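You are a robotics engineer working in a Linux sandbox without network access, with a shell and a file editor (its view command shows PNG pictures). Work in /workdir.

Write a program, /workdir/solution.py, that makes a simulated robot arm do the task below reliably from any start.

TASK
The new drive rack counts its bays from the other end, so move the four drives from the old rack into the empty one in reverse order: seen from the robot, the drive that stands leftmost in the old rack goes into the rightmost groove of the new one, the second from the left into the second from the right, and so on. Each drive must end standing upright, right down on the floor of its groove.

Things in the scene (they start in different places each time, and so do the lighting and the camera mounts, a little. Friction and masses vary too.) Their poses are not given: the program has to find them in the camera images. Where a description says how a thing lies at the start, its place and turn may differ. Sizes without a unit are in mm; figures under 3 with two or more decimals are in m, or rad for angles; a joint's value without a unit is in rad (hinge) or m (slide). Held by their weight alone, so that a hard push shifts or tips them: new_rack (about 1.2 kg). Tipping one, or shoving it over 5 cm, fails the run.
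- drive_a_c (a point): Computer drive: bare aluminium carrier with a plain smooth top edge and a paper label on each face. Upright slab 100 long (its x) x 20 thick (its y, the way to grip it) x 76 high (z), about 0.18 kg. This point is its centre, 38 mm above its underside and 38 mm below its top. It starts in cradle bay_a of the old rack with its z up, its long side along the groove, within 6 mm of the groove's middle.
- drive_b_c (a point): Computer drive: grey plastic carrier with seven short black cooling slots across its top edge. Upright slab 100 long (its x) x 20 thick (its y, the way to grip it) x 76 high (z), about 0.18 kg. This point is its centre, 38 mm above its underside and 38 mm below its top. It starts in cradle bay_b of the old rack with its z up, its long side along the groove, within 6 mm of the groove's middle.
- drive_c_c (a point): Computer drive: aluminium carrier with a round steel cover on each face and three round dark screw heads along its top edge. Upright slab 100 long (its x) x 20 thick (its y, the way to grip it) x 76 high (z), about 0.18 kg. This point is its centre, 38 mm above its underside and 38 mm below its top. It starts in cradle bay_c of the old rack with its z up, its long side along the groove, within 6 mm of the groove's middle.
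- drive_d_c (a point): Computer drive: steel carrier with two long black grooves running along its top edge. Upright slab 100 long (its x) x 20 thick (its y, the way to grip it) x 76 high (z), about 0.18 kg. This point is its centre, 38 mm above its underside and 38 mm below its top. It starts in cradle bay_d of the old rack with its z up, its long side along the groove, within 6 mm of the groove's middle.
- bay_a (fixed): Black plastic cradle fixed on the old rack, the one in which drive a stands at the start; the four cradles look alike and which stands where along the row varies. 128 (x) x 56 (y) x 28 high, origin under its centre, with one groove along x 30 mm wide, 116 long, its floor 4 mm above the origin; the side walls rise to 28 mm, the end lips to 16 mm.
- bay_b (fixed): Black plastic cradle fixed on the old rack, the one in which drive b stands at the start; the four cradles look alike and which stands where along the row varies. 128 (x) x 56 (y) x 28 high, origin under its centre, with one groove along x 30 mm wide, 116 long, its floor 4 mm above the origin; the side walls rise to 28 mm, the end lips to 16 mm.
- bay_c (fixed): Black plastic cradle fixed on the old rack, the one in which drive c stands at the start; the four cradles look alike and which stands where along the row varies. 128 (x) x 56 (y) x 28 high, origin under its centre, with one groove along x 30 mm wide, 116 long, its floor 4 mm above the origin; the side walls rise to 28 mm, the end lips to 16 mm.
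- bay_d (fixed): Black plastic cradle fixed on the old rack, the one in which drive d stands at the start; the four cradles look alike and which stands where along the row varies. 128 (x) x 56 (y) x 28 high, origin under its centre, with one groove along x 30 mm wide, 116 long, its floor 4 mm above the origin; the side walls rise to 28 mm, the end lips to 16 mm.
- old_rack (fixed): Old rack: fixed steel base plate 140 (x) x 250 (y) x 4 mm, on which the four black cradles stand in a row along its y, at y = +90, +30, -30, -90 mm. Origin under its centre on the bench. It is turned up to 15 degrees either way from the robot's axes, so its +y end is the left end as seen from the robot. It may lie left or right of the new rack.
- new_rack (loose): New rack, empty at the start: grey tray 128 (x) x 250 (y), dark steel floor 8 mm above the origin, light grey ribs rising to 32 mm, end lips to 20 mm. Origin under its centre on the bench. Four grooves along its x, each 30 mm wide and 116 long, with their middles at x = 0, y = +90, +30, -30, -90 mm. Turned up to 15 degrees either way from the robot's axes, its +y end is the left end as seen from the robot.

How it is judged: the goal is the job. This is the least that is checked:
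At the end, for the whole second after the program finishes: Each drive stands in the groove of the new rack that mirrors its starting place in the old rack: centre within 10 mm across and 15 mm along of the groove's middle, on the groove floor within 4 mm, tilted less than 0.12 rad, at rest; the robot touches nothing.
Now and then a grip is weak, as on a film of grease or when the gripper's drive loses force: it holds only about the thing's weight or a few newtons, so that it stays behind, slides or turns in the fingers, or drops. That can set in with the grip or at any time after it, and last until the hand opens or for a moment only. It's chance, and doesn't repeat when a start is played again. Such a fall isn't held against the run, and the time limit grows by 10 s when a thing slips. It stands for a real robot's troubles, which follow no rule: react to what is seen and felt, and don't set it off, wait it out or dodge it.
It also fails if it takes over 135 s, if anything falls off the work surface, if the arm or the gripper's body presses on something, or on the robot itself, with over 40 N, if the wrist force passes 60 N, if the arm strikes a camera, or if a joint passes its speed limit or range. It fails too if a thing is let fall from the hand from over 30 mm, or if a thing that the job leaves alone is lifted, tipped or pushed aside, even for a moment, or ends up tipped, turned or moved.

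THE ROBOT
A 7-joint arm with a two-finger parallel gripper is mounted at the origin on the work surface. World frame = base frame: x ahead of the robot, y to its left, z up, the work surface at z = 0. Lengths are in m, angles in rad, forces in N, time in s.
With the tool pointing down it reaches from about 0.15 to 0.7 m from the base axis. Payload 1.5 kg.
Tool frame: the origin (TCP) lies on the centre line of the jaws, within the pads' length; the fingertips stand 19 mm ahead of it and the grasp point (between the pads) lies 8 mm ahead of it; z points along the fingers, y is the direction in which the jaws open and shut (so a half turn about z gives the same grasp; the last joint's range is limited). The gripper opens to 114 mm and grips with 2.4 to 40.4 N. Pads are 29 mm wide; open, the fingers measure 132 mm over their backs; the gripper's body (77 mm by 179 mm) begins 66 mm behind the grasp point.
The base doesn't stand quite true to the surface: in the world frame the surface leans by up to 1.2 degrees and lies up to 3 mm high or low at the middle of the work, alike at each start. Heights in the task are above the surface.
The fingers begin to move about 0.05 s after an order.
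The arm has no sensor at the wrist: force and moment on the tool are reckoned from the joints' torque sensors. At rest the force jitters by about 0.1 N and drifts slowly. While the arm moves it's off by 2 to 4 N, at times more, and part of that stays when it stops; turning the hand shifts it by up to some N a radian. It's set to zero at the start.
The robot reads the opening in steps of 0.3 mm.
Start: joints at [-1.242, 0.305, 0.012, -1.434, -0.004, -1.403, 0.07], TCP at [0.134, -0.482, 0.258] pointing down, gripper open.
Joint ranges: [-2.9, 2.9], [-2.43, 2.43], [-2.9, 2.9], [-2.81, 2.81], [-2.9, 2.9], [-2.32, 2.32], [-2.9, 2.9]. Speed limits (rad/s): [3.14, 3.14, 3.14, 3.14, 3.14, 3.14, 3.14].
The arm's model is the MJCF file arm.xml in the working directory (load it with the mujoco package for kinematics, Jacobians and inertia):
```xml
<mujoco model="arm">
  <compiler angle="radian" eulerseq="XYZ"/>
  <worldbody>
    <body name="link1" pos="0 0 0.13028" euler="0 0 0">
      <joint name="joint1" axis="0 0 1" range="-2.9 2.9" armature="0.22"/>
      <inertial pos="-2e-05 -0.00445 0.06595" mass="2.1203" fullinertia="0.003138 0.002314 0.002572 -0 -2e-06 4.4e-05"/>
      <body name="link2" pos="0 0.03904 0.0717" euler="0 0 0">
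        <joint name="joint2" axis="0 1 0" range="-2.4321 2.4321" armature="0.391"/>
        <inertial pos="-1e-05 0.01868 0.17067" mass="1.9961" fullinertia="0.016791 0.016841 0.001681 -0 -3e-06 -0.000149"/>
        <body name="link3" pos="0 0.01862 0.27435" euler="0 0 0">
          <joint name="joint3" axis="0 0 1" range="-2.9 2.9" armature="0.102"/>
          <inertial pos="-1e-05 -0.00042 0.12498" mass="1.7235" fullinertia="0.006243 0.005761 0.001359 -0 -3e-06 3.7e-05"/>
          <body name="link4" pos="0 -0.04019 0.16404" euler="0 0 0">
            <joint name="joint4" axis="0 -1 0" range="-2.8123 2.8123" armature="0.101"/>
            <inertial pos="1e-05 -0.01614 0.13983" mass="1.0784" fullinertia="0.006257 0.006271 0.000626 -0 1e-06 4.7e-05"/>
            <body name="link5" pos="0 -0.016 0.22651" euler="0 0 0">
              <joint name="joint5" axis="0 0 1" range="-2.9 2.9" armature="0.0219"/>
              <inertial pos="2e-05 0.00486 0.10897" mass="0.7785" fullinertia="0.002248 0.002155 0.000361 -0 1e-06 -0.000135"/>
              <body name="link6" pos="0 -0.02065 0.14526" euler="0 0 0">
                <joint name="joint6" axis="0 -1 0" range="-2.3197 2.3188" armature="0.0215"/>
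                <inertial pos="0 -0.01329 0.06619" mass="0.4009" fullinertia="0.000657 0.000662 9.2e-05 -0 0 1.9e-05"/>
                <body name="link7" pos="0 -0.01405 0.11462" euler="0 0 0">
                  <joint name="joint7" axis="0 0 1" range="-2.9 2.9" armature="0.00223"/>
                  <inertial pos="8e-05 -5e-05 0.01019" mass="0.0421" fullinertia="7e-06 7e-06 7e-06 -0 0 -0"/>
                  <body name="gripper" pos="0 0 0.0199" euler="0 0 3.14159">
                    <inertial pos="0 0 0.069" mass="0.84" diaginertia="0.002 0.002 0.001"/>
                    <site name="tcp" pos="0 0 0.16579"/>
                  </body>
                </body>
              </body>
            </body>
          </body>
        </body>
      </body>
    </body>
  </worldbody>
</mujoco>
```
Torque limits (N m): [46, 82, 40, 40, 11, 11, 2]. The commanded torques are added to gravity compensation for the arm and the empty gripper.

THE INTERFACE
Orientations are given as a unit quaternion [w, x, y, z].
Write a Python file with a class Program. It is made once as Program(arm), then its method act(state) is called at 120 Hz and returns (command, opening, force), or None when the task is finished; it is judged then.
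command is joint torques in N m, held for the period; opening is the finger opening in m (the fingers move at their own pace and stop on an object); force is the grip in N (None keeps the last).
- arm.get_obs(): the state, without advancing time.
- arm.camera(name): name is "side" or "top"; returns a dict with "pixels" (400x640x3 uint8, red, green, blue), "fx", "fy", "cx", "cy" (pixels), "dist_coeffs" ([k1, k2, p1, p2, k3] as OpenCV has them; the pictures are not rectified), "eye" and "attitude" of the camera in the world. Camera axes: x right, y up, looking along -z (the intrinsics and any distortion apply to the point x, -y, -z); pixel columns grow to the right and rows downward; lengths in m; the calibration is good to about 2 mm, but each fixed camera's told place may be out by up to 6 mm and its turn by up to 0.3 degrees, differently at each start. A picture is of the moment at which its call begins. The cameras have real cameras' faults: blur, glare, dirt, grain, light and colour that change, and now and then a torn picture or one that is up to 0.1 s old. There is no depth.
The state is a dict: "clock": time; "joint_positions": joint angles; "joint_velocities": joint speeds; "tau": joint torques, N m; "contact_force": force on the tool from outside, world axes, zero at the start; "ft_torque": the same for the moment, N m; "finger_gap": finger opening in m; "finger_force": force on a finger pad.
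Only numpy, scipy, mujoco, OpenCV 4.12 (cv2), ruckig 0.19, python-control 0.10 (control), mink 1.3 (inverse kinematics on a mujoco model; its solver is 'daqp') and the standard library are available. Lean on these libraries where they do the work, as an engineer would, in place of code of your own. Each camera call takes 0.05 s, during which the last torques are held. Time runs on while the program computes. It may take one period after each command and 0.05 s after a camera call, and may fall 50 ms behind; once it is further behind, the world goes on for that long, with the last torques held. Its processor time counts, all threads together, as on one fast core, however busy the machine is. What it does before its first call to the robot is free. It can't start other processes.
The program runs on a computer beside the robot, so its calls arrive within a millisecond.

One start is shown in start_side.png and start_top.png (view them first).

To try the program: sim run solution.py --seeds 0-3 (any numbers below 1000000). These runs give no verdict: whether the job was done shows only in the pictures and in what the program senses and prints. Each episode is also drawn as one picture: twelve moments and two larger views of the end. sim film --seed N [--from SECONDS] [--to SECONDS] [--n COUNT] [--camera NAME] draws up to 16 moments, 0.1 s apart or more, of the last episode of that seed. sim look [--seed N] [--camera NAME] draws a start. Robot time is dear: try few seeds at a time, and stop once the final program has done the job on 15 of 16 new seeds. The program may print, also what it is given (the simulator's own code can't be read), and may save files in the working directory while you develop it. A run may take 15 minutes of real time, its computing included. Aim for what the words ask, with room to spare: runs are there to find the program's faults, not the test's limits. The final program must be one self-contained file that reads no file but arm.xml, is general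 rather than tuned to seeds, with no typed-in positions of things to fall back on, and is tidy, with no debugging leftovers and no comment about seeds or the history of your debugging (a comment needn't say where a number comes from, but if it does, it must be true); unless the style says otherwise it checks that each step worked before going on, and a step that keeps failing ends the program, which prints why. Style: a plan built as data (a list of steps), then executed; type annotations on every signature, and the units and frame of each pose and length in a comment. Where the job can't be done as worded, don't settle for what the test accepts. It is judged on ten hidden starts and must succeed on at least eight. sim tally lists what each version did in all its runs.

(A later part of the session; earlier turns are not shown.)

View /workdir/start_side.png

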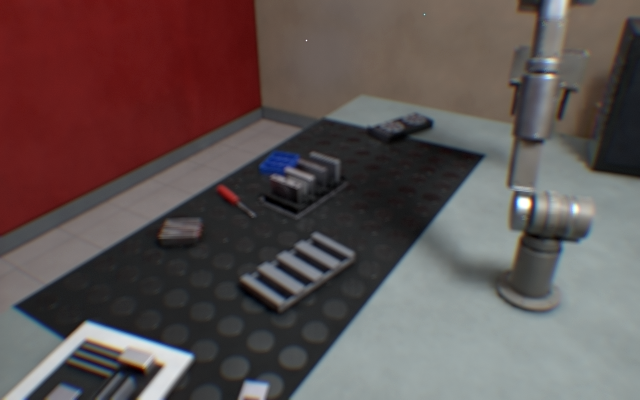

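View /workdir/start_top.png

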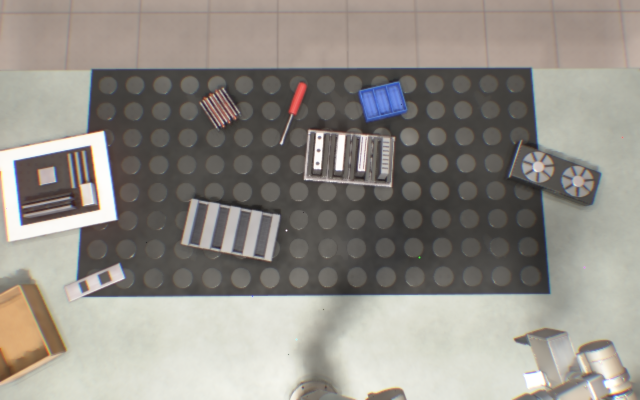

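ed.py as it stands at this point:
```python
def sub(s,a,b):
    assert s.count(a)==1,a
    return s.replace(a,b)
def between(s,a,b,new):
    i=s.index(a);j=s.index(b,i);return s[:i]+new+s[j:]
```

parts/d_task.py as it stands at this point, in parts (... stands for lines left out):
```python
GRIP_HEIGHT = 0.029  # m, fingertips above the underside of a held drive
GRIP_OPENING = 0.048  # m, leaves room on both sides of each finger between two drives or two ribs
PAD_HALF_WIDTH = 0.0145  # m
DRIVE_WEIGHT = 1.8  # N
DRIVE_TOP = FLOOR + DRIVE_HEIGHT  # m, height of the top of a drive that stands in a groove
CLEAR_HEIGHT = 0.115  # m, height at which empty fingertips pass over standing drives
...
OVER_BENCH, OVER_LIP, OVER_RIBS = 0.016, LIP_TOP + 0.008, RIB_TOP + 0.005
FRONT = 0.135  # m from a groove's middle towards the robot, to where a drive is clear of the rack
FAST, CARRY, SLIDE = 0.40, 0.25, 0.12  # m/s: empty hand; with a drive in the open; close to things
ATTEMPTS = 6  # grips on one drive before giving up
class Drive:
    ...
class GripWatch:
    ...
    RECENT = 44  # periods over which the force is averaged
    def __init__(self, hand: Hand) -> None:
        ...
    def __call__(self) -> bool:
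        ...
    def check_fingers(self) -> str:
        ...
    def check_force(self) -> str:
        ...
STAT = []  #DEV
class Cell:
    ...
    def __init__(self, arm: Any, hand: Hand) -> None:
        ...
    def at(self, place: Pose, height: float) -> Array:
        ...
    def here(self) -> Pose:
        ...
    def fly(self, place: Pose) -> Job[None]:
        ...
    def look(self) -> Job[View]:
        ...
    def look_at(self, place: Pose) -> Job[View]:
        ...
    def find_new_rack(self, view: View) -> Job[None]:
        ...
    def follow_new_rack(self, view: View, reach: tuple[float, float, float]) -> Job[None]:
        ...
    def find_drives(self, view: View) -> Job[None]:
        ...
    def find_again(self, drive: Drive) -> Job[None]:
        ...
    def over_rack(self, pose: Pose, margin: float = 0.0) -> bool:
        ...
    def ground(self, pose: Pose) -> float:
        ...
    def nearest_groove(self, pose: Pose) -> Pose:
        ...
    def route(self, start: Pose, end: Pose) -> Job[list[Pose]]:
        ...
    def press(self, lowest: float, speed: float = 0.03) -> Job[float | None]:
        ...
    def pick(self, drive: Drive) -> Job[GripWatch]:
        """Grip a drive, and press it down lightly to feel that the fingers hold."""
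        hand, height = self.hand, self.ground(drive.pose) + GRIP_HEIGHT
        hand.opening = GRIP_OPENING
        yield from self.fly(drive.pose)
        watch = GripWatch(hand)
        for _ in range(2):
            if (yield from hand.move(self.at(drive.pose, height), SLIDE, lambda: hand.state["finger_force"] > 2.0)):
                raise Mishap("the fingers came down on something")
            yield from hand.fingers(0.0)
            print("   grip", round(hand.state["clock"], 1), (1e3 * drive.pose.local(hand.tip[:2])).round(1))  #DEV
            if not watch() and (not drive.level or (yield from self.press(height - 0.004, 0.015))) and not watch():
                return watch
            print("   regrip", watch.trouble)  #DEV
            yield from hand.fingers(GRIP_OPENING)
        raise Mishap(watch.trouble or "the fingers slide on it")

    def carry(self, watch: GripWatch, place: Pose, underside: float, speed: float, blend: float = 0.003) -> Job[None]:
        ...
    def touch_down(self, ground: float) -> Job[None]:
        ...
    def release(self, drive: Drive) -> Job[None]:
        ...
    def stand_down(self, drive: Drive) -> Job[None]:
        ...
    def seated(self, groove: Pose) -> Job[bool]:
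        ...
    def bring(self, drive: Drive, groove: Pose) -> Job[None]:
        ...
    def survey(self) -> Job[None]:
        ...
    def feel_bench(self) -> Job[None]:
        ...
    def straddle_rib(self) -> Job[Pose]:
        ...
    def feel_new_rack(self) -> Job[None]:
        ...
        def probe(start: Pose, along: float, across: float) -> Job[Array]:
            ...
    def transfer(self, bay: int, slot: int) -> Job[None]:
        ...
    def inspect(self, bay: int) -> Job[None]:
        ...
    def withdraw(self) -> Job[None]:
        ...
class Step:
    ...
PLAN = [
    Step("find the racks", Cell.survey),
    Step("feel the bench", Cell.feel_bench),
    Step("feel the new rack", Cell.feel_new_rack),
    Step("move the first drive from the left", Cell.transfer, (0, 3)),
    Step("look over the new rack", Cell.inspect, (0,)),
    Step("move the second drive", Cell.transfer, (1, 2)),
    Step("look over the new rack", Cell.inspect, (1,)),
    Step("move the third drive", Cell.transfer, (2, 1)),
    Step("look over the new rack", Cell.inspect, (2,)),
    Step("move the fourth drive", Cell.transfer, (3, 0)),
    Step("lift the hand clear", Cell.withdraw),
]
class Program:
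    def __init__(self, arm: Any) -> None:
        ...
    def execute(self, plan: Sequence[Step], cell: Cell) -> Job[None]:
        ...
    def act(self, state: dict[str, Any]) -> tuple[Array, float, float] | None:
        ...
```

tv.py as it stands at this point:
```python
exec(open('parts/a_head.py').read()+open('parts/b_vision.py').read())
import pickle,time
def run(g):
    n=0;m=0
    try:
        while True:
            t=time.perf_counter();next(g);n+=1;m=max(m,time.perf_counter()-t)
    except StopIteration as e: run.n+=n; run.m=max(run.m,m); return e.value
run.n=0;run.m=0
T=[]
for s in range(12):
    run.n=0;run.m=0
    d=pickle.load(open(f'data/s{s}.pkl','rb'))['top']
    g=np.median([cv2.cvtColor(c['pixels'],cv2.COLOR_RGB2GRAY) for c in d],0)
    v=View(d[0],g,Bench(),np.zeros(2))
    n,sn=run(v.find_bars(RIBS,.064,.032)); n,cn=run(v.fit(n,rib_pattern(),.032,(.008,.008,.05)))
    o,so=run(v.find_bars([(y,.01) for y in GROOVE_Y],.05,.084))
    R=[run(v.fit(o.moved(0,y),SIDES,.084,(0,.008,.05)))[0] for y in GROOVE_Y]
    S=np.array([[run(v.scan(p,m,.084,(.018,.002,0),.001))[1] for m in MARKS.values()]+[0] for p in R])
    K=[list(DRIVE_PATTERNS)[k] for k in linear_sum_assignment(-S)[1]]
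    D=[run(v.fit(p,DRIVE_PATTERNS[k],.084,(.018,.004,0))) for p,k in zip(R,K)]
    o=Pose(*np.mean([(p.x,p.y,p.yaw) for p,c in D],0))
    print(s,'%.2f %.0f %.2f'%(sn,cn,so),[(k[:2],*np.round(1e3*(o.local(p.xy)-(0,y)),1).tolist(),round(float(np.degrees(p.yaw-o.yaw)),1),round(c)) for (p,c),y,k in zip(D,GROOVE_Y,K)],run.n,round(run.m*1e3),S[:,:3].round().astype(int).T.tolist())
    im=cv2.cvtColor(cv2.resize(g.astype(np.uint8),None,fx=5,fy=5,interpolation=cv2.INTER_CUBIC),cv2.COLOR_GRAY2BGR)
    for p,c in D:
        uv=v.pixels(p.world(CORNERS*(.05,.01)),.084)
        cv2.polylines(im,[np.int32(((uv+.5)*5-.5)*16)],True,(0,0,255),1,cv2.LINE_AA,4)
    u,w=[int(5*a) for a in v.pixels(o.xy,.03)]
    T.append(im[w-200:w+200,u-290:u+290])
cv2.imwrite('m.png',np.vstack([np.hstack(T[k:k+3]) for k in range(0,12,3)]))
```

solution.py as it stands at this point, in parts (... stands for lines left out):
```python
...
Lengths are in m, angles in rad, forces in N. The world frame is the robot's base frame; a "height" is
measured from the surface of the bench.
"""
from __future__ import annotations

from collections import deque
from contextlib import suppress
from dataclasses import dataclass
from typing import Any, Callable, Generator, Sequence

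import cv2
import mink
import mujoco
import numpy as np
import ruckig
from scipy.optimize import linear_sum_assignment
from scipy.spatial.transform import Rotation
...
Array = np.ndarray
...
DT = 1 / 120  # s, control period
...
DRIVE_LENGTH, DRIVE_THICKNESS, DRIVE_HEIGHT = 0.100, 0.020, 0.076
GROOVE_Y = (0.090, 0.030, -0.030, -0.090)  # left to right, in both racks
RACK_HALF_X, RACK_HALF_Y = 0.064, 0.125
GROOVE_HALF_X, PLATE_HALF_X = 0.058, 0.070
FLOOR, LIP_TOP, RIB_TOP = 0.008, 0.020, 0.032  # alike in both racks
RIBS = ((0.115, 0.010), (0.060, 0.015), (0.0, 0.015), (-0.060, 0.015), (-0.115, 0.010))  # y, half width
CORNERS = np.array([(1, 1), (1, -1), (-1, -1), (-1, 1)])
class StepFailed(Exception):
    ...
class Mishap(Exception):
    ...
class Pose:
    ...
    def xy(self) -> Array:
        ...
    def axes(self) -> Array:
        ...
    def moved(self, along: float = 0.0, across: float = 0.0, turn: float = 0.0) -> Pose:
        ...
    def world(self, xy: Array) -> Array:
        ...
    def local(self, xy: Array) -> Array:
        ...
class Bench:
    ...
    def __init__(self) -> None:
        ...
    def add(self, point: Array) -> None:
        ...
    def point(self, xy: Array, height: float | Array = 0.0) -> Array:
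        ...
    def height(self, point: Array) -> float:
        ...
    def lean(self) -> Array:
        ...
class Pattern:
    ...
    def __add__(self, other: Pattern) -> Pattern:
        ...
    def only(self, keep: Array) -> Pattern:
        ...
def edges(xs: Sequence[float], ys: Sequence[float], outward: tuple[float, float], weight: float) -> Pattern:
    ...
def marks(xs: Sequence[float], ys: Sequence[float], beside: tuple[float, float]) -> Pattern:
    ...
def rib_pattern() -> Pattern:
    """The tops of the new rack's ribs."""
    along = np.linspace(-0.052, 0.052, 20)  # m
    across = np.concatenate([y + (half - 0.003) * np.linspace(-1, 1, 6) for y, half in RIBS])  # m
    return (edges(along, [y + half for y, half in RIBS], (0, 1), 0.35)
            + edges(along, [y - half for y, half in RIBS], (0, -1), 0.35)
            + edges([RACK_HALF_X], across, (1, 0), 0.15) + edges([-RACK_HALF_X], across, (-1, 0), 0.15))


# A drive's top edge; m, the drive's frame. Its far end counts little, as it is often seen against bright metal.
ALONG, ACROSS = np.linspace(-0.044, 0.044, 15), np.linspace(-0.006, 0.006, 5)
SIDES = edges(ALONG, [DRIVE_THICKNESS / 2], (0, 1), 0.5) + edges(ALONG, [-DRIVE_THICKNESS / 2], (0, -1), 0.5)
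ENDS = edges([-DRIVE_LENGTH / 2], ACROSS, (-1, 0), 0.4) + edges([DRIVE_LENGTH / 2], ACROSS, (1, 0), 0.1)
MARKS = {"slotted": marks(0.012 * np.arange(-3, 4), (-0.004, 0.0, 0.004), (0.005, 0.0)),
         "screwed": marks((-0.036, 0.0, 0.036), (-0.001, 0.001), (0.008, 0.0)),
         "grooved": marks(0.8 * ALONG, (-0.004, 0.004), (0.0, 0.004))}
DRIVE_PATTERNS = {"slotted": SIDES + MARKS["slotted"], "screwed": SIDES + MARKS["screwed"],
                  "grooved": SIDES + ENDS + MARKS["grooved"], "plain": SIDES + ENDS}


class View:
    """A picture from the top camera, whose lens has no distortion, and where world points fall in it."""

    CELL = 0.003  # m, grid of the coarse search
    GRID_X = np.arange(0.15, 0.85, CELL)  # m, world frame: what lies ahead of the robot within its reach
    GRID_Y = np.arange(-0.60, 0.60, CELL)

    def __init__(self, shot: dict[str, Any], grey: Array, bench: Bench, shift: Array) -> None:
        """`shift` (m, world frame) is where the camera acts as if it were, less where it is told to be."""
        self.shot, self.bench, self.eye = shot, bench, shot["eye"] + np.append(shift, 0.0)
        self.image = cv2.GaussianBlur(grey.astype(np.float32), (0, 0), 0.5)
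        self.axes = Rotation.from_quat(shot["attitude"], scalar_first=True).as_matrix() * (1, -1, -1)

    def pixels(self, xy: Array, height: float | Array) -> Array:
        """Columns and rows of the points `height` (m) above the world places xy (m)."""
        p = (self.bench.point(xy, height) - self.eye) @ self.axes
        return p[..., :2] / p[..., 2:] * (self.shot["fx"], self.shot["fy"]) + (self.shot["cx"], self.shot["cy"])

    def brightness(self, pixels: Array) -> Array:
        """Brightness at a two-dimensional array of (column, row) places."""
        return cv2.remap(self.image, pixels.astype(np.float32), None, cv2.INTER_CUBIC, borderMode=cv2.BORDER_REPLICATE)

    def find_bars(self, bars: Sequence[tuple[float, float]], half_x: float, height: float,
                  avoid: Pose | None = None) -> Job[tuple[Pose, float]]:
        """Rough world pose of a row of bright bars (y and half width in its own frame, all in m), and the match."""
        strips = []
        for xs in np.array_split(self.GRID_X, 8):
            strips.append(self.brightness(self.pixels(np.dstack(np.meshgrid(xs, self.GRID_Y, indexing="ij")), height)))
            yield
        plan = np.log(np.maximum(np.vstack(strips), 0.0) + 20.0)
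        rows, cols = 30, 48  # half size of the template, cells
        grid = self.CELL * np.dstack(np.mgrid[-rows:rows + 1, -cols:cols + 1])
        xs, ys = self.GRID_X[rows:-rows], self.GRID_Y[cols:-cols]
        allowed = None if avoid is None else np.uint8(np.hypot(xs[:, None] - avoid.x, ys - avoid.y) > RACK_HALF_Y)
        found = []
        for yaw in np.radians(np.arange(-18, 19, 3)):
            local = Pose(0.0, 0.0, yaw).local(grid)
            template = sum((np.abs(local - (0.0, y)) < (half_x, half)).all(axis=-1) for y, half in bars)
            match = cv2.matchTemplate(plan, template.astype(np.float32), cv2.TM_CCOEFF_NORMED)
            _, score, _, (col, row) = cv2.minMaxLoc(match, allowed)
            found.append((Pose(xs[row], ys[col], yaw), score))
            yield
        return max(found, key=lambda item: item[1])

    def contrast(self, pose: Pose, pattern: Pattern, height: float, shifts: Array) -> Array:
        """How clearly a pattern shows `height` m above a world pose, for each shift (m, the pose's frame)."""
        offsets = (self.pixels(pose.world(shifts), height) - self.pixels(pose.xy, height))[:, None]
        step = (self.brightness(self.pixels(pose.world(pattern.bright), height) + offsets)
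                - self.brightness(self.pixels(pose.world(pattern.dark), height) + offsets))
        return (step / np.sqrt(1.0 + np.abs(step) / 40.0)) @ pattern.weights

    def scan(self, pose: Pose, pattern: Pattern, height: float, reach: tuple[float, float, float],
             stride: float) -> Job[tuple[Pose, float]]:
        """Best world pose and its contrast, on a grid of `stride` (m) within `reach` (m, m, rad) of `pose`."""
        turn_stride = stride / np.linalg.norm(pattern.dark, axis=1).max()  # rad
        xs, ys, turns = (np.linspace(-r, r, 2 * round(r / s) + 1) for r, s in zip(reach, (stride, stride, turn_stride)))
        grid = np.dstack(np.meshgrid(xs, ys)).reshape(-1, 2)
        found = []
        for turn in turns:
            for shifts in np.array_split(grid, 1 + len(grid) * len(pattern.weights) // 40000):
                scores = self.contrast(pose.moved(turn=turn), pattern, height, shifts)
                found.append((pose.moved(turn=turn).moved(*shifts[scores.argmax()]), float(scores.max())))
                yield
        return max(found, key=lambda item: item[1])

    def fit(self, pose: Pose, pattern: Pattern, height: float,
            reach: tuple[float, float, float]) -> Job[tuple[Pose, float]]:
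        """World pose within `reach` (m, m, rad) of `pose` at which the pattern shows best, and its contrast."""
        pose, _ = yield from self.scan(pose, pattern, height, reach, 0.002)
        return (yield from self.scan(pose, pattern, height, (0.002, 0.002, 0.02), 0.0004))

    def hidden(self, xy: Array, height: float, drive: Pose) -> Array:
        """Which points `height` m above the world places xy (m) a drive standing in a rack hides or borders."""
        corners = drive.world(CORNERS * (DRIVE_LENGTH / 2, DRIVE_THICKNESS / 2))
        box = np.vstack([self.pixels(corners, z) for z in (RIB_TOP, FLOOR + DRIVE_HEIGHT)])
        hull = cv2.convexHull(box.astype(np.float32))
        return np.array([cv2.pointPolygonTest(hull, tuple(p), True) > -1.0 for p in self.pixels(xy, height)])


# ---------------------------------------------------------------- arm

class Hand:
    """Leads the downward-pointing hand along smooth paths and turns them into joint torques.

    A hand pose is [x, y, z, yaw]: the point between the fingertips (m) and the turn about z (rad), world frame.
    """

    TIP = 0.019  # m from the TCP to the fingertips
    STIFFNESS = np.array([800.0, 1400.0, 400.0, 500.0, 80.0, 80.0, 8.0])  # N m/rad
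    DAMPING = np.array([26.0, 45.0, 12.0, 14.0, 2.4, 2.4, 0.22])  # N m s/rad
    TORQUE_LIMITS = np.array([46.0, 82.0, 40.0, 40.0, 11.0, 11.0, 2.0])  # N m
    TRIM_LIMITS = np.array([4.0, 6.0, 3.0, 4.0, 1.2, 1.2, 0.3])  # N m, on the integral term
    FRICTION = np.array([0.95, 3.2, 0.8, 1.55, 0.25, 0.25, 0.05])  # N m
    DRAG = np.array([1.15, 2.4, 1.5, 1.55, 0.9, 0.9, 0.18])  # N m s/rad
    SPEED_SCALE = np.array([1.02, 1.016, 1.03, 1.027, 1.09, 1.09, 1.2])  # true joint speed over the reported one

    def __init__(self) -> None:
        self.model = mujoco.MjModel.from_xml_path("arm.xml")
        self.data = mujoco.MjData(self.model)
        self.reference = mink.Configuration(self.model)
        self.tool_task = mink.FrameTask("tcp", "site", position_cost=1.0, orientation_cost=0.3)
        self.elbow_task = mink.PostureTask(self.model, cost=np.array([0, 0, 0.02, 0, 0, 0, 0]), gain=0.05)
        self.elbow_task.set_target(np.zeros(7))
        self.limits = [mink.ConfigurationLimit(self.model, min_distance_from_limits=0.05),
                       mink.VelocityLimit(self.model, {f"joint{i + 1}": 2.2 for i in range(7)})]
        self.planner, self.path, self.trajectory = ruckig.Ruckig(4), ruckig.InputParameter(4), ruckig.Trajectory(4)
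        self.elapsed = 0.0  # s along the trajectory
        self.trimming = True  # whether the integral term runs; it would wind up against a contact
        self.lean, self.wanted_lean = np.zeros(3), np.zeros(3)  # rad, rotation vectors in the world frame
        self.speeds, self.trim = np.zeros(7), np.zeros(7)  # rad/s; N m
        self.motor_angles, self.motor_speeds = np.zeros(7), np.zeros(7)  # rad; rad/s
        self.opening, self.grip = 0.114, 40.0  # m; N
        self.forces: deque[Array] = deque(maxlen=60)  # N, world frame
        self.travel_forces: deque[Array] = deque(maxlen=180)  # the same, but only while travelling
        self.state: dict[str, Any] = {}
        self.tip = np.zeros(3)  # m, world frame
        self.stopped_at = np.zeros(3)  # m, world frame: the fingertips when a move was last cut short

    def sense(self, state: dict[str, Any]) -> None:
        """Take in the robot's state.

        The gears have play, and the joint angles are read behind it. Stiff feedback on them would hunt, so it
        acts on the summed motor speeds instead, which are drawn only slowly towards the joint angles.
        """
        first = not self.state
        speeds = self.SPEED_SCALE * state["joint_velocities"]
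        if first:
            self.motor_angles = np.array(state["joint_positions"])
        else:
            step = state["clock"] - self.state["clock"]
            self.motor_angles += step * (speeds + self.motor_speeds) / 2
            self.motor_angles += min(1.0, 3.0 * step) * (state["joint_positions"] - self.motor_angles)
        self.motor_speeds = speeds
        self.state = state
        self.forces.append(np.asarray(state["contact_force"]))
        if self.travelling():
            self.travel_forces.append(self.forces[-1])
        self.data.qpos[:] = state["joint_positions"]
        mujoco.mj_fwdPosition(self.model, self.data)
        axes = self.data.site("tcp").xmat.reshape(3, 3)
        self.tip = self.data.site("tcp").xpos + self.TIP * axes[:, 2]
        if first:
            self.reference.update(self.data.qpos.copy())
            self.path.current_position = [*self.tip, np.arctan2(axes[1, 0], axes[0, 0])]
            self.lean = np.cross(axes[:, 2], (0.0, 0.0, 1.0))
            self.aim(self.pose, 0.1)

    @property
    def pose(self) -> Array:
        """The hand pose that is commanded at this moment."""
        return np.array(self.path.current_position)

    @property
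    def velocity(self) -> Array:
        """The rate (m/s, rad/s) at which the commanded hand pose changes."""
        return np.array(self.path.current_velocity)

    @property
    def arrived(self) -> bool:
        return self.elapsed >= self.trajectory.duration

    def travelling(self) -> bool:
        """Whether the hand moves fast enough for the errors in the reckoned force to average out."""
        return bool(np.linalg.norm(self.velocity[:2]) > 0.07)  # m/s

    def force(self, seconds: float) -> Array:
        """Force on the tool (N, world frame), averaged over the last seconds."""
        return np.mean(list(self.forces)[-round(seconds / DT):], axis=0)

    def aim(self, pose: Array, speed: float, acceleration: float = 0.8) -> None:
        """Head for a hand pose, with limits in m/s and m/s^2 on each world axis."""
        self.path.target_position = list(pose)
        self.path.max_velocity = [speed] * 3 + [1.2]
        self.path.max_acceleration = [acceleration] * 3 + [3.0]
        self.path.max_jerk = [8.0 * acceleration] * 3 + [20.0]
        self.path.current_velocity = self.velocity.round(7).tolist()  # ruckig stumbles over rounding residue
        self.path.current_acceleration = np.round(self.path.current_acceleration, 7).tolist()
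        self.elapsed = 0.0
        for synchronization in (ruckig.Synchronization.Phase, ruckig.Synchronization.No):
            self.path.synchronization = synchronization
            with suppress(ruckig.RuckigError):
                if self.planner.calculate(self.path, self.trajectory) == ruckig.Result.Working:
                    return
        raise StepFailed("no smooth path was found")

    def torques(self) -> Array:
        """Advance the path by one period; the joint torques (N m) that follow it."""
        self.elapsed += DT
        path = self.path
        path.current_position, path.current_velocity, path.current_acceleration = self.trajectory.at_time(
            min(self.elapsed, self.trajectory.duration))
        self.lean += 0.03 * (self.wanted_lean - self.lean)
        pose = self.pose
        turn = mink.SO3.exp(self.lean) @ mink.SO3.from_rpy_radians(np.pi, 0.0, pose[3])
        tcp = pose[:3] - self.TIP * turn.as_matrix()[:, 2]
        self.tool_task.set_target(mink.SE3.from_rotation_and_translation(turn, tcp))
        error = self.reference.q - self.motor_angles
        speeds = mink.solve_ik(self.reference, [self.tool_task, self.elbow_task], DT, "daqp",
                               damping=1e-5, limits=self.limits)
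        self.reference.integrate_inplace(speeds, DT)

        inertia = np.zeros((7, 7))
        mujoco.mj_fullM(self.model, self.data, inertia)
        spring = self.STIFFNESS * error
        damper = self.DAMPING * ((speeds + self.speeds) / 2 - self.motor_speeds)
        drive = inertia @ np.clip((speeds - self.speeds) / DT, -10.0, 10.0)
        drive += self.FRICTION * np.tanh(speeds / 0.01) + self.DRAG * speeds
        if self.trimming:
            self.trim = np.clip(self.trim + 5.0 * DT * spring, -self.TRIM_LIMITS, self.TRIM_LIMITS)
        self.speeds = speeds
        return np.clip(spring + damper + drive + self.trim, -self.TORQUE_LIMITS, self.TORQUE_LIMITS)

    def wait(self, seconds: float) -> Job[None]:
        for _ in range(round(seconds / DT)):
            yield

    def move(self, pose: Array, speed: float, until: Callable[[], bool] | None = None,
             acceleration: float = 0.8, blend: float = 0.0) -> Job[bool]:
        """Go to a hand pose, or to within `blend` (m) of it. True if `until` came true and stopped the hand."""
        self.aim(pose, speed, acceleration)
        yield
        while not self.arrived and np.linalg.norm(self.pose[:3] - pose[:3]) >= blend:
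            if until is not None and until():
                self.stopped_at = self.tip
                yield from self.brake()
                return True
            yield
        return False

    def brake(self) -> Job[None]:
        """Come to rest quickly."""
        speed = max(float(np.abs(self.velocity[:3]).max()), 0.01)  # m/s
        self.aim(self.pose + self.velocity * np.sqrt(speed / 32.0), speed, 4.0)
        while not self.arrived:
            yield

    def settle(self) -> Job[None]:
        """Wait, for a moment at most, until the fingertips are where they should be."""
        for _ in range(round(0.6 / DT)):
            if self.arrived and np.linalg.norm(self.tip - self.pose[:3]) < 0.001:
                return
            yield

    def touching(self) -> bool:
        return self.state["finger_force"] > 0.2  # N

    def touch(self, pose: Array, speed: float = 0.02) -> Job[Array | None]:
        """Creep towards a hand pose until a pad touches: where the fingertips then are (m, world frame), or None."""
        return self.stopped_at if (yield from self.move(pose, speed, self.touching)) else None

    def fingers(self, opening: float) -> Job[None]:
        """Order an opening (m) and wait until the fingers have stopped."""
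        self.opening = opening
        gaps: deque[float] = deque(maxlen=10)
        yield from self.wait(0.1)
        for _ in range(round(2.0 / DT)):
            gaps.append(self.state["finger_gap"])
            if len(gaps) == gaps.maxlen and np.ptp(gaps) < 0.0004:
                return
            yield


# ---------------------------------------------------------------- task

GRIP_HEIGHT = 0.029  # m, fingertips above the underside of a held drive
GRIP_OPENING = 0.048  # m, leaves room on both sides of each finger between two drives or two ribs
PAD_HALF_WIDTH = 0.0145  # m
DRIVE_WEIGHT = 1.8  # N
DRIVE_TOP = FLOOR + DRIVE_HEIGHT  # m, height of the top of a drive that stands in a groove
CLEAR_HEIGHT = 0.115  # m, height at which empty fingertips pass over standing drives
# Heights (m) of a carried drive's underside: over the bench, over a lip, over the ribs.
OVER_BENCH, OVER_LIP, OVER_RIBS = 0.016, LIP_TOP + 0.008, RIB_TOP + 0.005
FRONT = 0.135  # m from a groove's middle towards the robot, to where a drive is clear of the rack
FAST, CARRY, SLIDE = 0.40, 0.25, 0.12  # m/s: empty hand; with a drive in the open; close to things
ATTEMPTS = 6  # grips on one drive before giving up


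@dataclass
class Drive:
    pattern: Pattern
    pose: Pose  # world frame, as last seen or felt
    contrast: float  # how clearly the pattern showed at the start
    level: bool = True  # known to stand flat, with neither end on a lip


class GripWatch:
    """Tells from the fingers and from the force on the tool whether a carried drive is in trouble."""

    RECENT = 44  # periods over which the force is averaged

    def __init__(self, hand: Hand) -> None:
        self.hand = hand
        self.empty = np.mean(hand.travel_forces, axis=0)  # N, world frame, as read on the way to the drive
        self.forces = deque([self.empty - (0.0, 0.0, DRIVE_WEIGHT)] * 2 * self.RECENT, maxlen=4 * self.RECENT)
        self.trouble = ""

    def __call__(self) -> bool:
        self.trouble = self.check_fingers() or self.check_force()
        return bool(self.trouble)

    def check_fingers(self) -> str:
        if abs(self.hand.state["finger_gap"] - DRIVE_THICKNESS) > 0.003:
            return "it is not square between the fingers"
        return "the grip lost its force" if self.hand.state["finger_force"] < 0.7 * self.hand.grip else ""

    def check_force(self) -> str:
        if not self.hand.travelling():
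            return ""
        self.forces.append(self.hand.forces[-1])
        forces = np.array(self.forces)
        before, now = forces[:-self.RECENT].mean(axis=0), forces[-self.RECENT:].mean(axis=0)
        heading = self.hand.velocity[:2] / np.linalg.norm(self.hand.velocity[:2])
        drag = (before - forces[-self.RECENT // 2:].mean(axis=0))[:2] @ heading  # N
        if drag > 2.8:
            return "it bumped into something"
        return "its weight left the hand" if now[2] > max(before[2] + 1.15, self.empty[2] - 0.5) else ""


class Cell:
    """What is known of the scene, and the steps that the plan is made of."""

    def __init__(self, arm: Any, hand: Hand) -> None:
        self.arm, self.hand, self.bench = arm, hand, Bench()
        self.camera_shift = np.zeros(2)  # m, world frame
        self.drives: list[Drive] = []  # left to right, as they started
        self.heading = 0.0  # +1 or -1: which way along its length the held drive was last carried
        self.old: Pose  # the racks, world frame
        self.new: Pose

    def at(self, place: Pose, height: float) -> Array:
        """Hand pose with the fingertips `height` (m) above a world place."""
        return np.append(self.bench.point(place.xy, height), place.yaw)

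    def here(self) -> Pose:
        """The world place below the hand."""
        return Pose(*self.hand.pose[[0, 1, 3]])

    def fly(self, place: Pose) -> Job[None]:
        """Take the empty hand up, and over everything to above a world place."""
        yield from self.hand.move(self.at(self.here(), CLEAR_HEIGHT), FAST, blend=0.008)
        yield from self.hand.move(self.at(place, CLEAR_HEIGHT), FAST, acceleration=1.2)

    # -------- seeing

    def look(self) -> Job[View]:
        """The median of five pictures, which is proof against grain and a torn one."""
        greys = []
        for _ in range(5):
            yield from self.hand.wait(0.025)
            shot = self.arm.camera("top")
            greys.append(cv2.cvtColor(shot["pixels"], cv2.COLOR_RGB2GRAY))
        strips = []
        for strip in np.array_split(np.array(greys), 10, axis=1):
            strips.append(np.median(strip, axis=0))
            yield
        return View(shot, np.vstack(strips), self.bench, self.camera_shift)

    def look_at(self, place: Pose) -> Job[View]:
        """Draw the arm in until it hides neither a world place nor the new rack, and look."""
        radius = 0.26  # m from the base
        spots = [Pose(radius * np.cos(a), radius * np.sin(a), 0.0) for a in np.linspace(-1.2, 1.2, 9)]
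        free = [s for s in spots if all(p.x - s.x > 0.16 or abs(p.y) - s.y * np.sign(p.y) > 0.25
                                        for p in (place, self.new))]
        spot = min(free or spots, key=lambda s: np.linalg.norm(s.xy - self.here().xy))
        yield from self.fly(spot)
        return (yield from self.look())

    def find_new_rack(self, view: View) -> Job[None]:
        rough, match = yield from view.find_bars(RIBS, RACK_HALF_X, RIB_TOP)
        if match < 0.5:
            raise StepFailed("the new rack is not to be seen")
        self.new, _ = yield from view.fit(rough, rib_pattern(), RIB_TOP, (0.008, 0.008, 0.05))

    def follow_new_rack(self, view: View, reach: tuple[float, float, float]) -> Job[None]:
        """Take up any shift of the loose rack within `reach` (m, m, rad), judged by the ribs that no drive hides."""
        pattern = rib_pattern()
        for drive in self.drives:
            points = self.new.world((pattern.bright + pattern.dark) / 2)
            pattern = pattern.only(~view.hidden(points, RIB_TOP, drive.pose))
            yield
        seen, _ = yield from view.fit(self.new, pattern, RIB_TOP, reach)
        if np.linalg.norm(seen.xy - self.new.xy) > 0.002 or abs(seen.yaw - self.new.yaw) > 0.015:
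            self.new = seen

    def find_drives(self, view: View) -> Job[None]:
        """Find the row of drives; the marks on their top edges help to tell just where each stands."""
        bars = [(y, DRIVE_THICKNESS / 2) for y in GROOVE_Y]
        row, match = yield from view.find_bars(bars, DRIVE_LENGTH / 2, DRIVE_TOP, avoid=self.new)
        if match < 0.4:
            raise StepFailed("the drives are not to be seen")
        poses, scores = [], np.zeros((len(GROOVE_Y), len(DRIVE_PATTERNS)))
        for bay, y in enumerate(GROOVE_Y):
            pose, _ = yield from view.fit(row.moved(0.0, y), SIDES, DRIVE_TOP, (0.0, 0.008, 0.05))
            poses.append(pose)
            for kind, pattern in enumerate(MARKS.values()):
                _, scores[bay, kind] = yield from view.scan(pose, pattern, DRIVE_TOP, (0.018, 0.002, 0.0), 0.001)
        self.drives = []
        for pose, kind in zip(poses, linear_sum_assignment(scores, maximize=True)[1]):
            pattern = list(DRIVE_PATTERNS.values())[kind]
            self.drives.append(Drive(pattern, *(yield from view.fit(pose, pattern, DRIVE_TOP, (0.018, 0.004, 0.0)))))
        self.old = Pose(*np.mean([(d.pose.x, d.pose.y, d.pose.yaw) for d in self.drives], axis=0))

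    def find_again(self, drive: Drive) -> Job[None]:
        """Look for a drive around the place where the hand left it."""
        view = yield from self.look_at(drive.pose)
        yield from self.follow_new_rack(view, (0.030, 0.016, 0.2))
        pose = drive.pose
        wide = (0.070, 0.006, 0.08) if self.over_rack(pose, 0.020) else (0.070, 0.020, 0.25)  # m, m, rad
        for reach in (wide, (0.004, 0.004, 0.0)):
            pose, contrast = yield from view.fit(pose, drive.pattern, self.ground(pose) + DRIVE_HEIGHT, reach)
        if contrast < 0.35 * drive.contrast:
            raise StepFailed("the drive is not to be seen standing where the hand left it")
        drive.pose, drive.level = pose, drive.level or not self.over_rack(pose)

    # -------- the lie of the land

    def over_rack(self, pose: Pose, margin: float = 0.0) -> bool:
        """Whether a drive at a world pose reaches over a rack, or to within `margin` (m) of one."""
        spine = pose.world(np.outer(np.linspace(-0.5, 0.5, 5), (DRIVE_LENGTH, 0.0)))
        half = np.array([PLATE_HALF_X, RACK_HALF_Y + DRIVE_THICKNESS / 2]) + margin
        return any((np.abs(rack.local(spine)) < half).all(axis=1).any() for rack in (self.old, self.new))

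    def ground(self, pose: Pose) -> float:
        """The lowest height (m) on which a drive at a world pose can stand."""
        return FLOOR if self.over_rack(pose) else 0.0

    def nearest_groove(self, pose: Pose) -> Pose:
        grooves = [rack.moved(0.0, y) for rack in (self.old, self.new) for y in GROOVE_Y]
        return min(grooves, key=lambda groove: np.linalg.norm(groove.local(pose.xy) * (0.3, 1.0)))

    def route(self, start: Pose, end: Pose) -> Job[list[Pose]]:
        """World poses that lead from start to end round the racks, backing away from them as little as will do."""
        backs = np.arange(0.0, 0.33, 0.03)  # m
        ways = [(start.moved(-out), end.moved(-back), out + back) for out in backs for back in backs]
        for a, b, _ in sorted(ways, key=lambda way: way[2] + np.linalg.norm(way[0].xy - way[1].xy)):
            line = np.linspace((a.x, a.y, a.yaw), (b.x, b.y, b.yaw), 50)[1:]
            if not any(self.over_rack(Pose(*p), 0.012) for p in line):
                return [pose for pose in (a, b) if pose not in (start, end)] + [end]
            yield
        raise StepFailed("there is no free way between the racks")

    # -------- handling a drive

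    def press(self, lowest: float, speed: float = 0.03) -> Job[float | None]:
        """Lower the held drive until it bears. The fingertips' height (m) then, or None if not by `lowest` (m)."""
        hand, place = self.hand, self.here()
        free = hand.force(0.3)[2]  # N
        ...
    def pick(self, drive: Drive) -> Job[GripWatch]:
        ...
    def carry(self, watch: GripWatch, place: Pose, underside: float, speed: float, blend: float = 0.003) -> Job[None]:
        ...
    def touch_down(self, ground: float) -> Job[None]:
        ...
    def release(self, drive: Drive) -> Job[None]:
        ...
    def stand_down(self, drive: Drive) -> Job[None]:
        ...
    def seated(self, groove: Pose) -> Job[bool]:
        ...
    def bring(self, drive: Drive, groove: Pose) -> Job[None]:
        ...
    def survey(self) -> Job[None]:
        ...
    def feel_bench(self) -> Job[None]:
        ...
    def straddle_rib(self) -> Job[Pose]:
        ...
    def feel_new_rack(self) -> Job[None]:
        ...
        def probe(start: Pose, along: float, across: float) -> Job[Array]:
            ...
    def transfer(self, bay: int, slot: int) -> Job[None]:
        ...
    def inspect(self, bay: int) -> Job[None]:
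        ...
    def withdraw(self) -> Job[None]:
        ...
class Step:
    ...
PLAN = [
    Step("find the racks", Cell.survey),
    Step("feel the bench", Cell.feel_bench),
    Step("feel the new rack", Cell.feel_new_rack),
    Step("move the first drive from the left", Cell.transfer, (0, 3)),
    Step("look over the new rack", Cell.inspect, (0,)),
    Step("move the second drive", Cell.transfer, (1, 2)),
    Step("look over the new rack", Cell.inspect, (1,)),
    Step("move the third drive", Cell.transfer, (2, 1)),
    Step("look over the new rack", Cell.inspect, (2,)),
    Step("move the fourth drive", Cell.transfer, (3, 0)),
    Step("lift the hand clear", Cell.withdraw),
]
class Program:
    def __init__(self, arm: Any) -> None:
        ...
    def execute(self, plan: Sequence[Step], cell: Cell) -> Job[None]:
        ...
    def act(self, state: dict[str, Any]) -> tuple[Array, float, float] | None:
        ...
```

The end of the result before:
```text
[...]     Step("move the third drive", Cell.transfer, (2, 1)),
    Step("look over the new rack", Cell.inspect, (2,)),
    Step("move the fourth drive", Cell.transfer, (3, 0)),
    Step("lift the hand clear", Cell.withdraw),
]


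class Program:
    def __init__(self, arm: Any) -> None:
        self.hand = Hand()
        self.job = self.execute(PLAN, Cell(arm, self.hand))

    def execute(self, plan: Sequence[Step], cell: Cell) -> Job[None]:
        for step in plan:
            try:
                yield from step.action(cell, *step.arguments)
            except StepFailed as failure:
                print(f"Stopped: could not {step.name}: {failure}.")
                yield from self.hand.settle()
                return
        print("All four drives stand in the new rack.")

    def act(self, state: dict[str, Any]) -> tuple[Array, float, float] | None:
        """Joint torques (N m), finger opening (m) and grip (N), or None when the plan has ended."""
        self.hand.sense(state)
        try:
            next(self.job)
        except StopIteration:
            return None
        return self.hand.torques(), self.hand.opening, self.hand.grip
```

```bash
cd /workdir; python - <<'E'
from ed import *
s=open('parts/d_task.py').read()
s=between(s,"    def route(","    # -------- handling",'''    def free(self, a: Pose, b: Pose, margin: float) -> bool:
        """Whether a drive carried straight from one world pose to another keeps `margin` (m) from the racks."""
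        line = np.linspace((a.x, a.y, a.yaw), (b.x, b.y, b.yaw), 2 + int(np.linalg.norm(b.xy - a.xy) / 0.012))
        return not any(self.over_rack(Pose(*pose), margin) for pose in line[1:])

    def route(self, start: Pose, end: Pose) -> Job[list[Pose]]:
        """World poses that lead from start to end round the racks, drawing in towards the robot no more than needed."""
        backs = np.arange(0.0, 0.39, 0.03)  # m
        ways = [(replace(start, x=start.x - out), replace(end, x=end.x - back)) for out in backs for back in backs]
        ways.sort(key=lambda way: np.linalg.norm(way[0].xy - way[1].xy) - way[0].x - way[1].x)
        for margin in (0.012, 0.0):  # m
            for a, b in ways:
                poses = [start, *(pose for pose in (a, b) if pose not in (start, end)), end]
                if all(self.free(p, q, margin) for p, q in pairwise(poses)):
                    return poses[1:]
                yield
        raise StepFailed("there is no free way between the racks")

''')
s=sub(s,'''            print("   regrip", watch.trouble)  #DEV\n''','''            print(f"{hand.state['clock']:.1f} s: the grip is not firm; letting go")\n''')
open('parts/d_task.py','w').write(s)
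s=open('parts/a_head.py').read()
s=sub(s,"import dataclass\n","import dataclass, replace\nfrom itertools import pairwise\n")
open('parts/a_head.py','w').write(s)
E
cat parts/[a-d]_*.py | grep -v "#DEV" > solution.py; awk 'length>120{print FNR}' solution.py
python - <<'E'
from solution import *
c=Cell(None,Hand());r=np.random.default_rng(0);bad=0;N=[];mx=[]
for k in range(150):
    sg=r.choice([-1,1]);y1=r.uniform(.08,.26);y2=max(r.uniform(.1,.34),.31-y1)
    c.old=Pose(r.uniform(.42,.66),sg*y1,r.uniform(-.26,.26));c.new=Pose(r.uniform(.42,.66),-sg*y2,r.uniform(-.26,.26))
    for y in GROOVE_Y:
        g=c.route(c.old.moved(-FRONT,y),c.new.moved(-FRONT,-y));n=0
        try:
            while 1: next(g);n+=1
        except StopIteration as e: N.append(n);mx.append(min(p.x for p in e.value))
        except StepFailed: bad+=1;print(c.old,c.new)
print(bad,np.percentile(N,[50,95,100]),np.percentile(mx,[0,5]))
E
sim run solution.py --seeds 100-103
```

```text
0 [ 4. 19. 44.] [0.17679233 0.24284647]
seed 100: ran (94.78 s)
  peaks (forces smoothed over 0.04 s; joint_speed as a share of its limit): {'wrist_N': 8.1, 'joint_speed': 0.48}
  printed:
    42.1 s, drive 2: the grip lost its force
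    All four drives stand in the new rack.
seed 101: ran (94.35 s)
  peaks (forces smoothed over 0.04 s; joint_speed as a share of its limit): {'wrist_N': 7.64, 'joint_speed': 0.56}
  printed:
    All four drives stand in the new rack.
seed 102: ran (94.8 s)
  peaks (forces smoothed over 0.04 s; joint_speed as a share of its limit): {'wrist_N': 7.87, 'joint_speed': 0.54}
  printed:
    26.8 s, drive 1: the grip lost its force
    All four drives stand in the new rack.
seed 103: ran (98.87 s)
  peaks (forces smoothed over 0.04 s; joint_speed as a share of its limit): {'wrist_N': 8.96, 'joint_speed': 0.73}
  printed:
    80.4 s, drive 4: the grip lost its force
    All four drives stand in the new rack.
seed 100 drawn, picture: /workdir/pics/film_29_100.png
seed 101 drawn, picture: /workdir/pics/film_29_101.png
seed 102 drawn, picture: /workdir/pics/film_29_102.png
seed 103 drawn, picture: /workdir/pics/film_29_103.png
4 run
```

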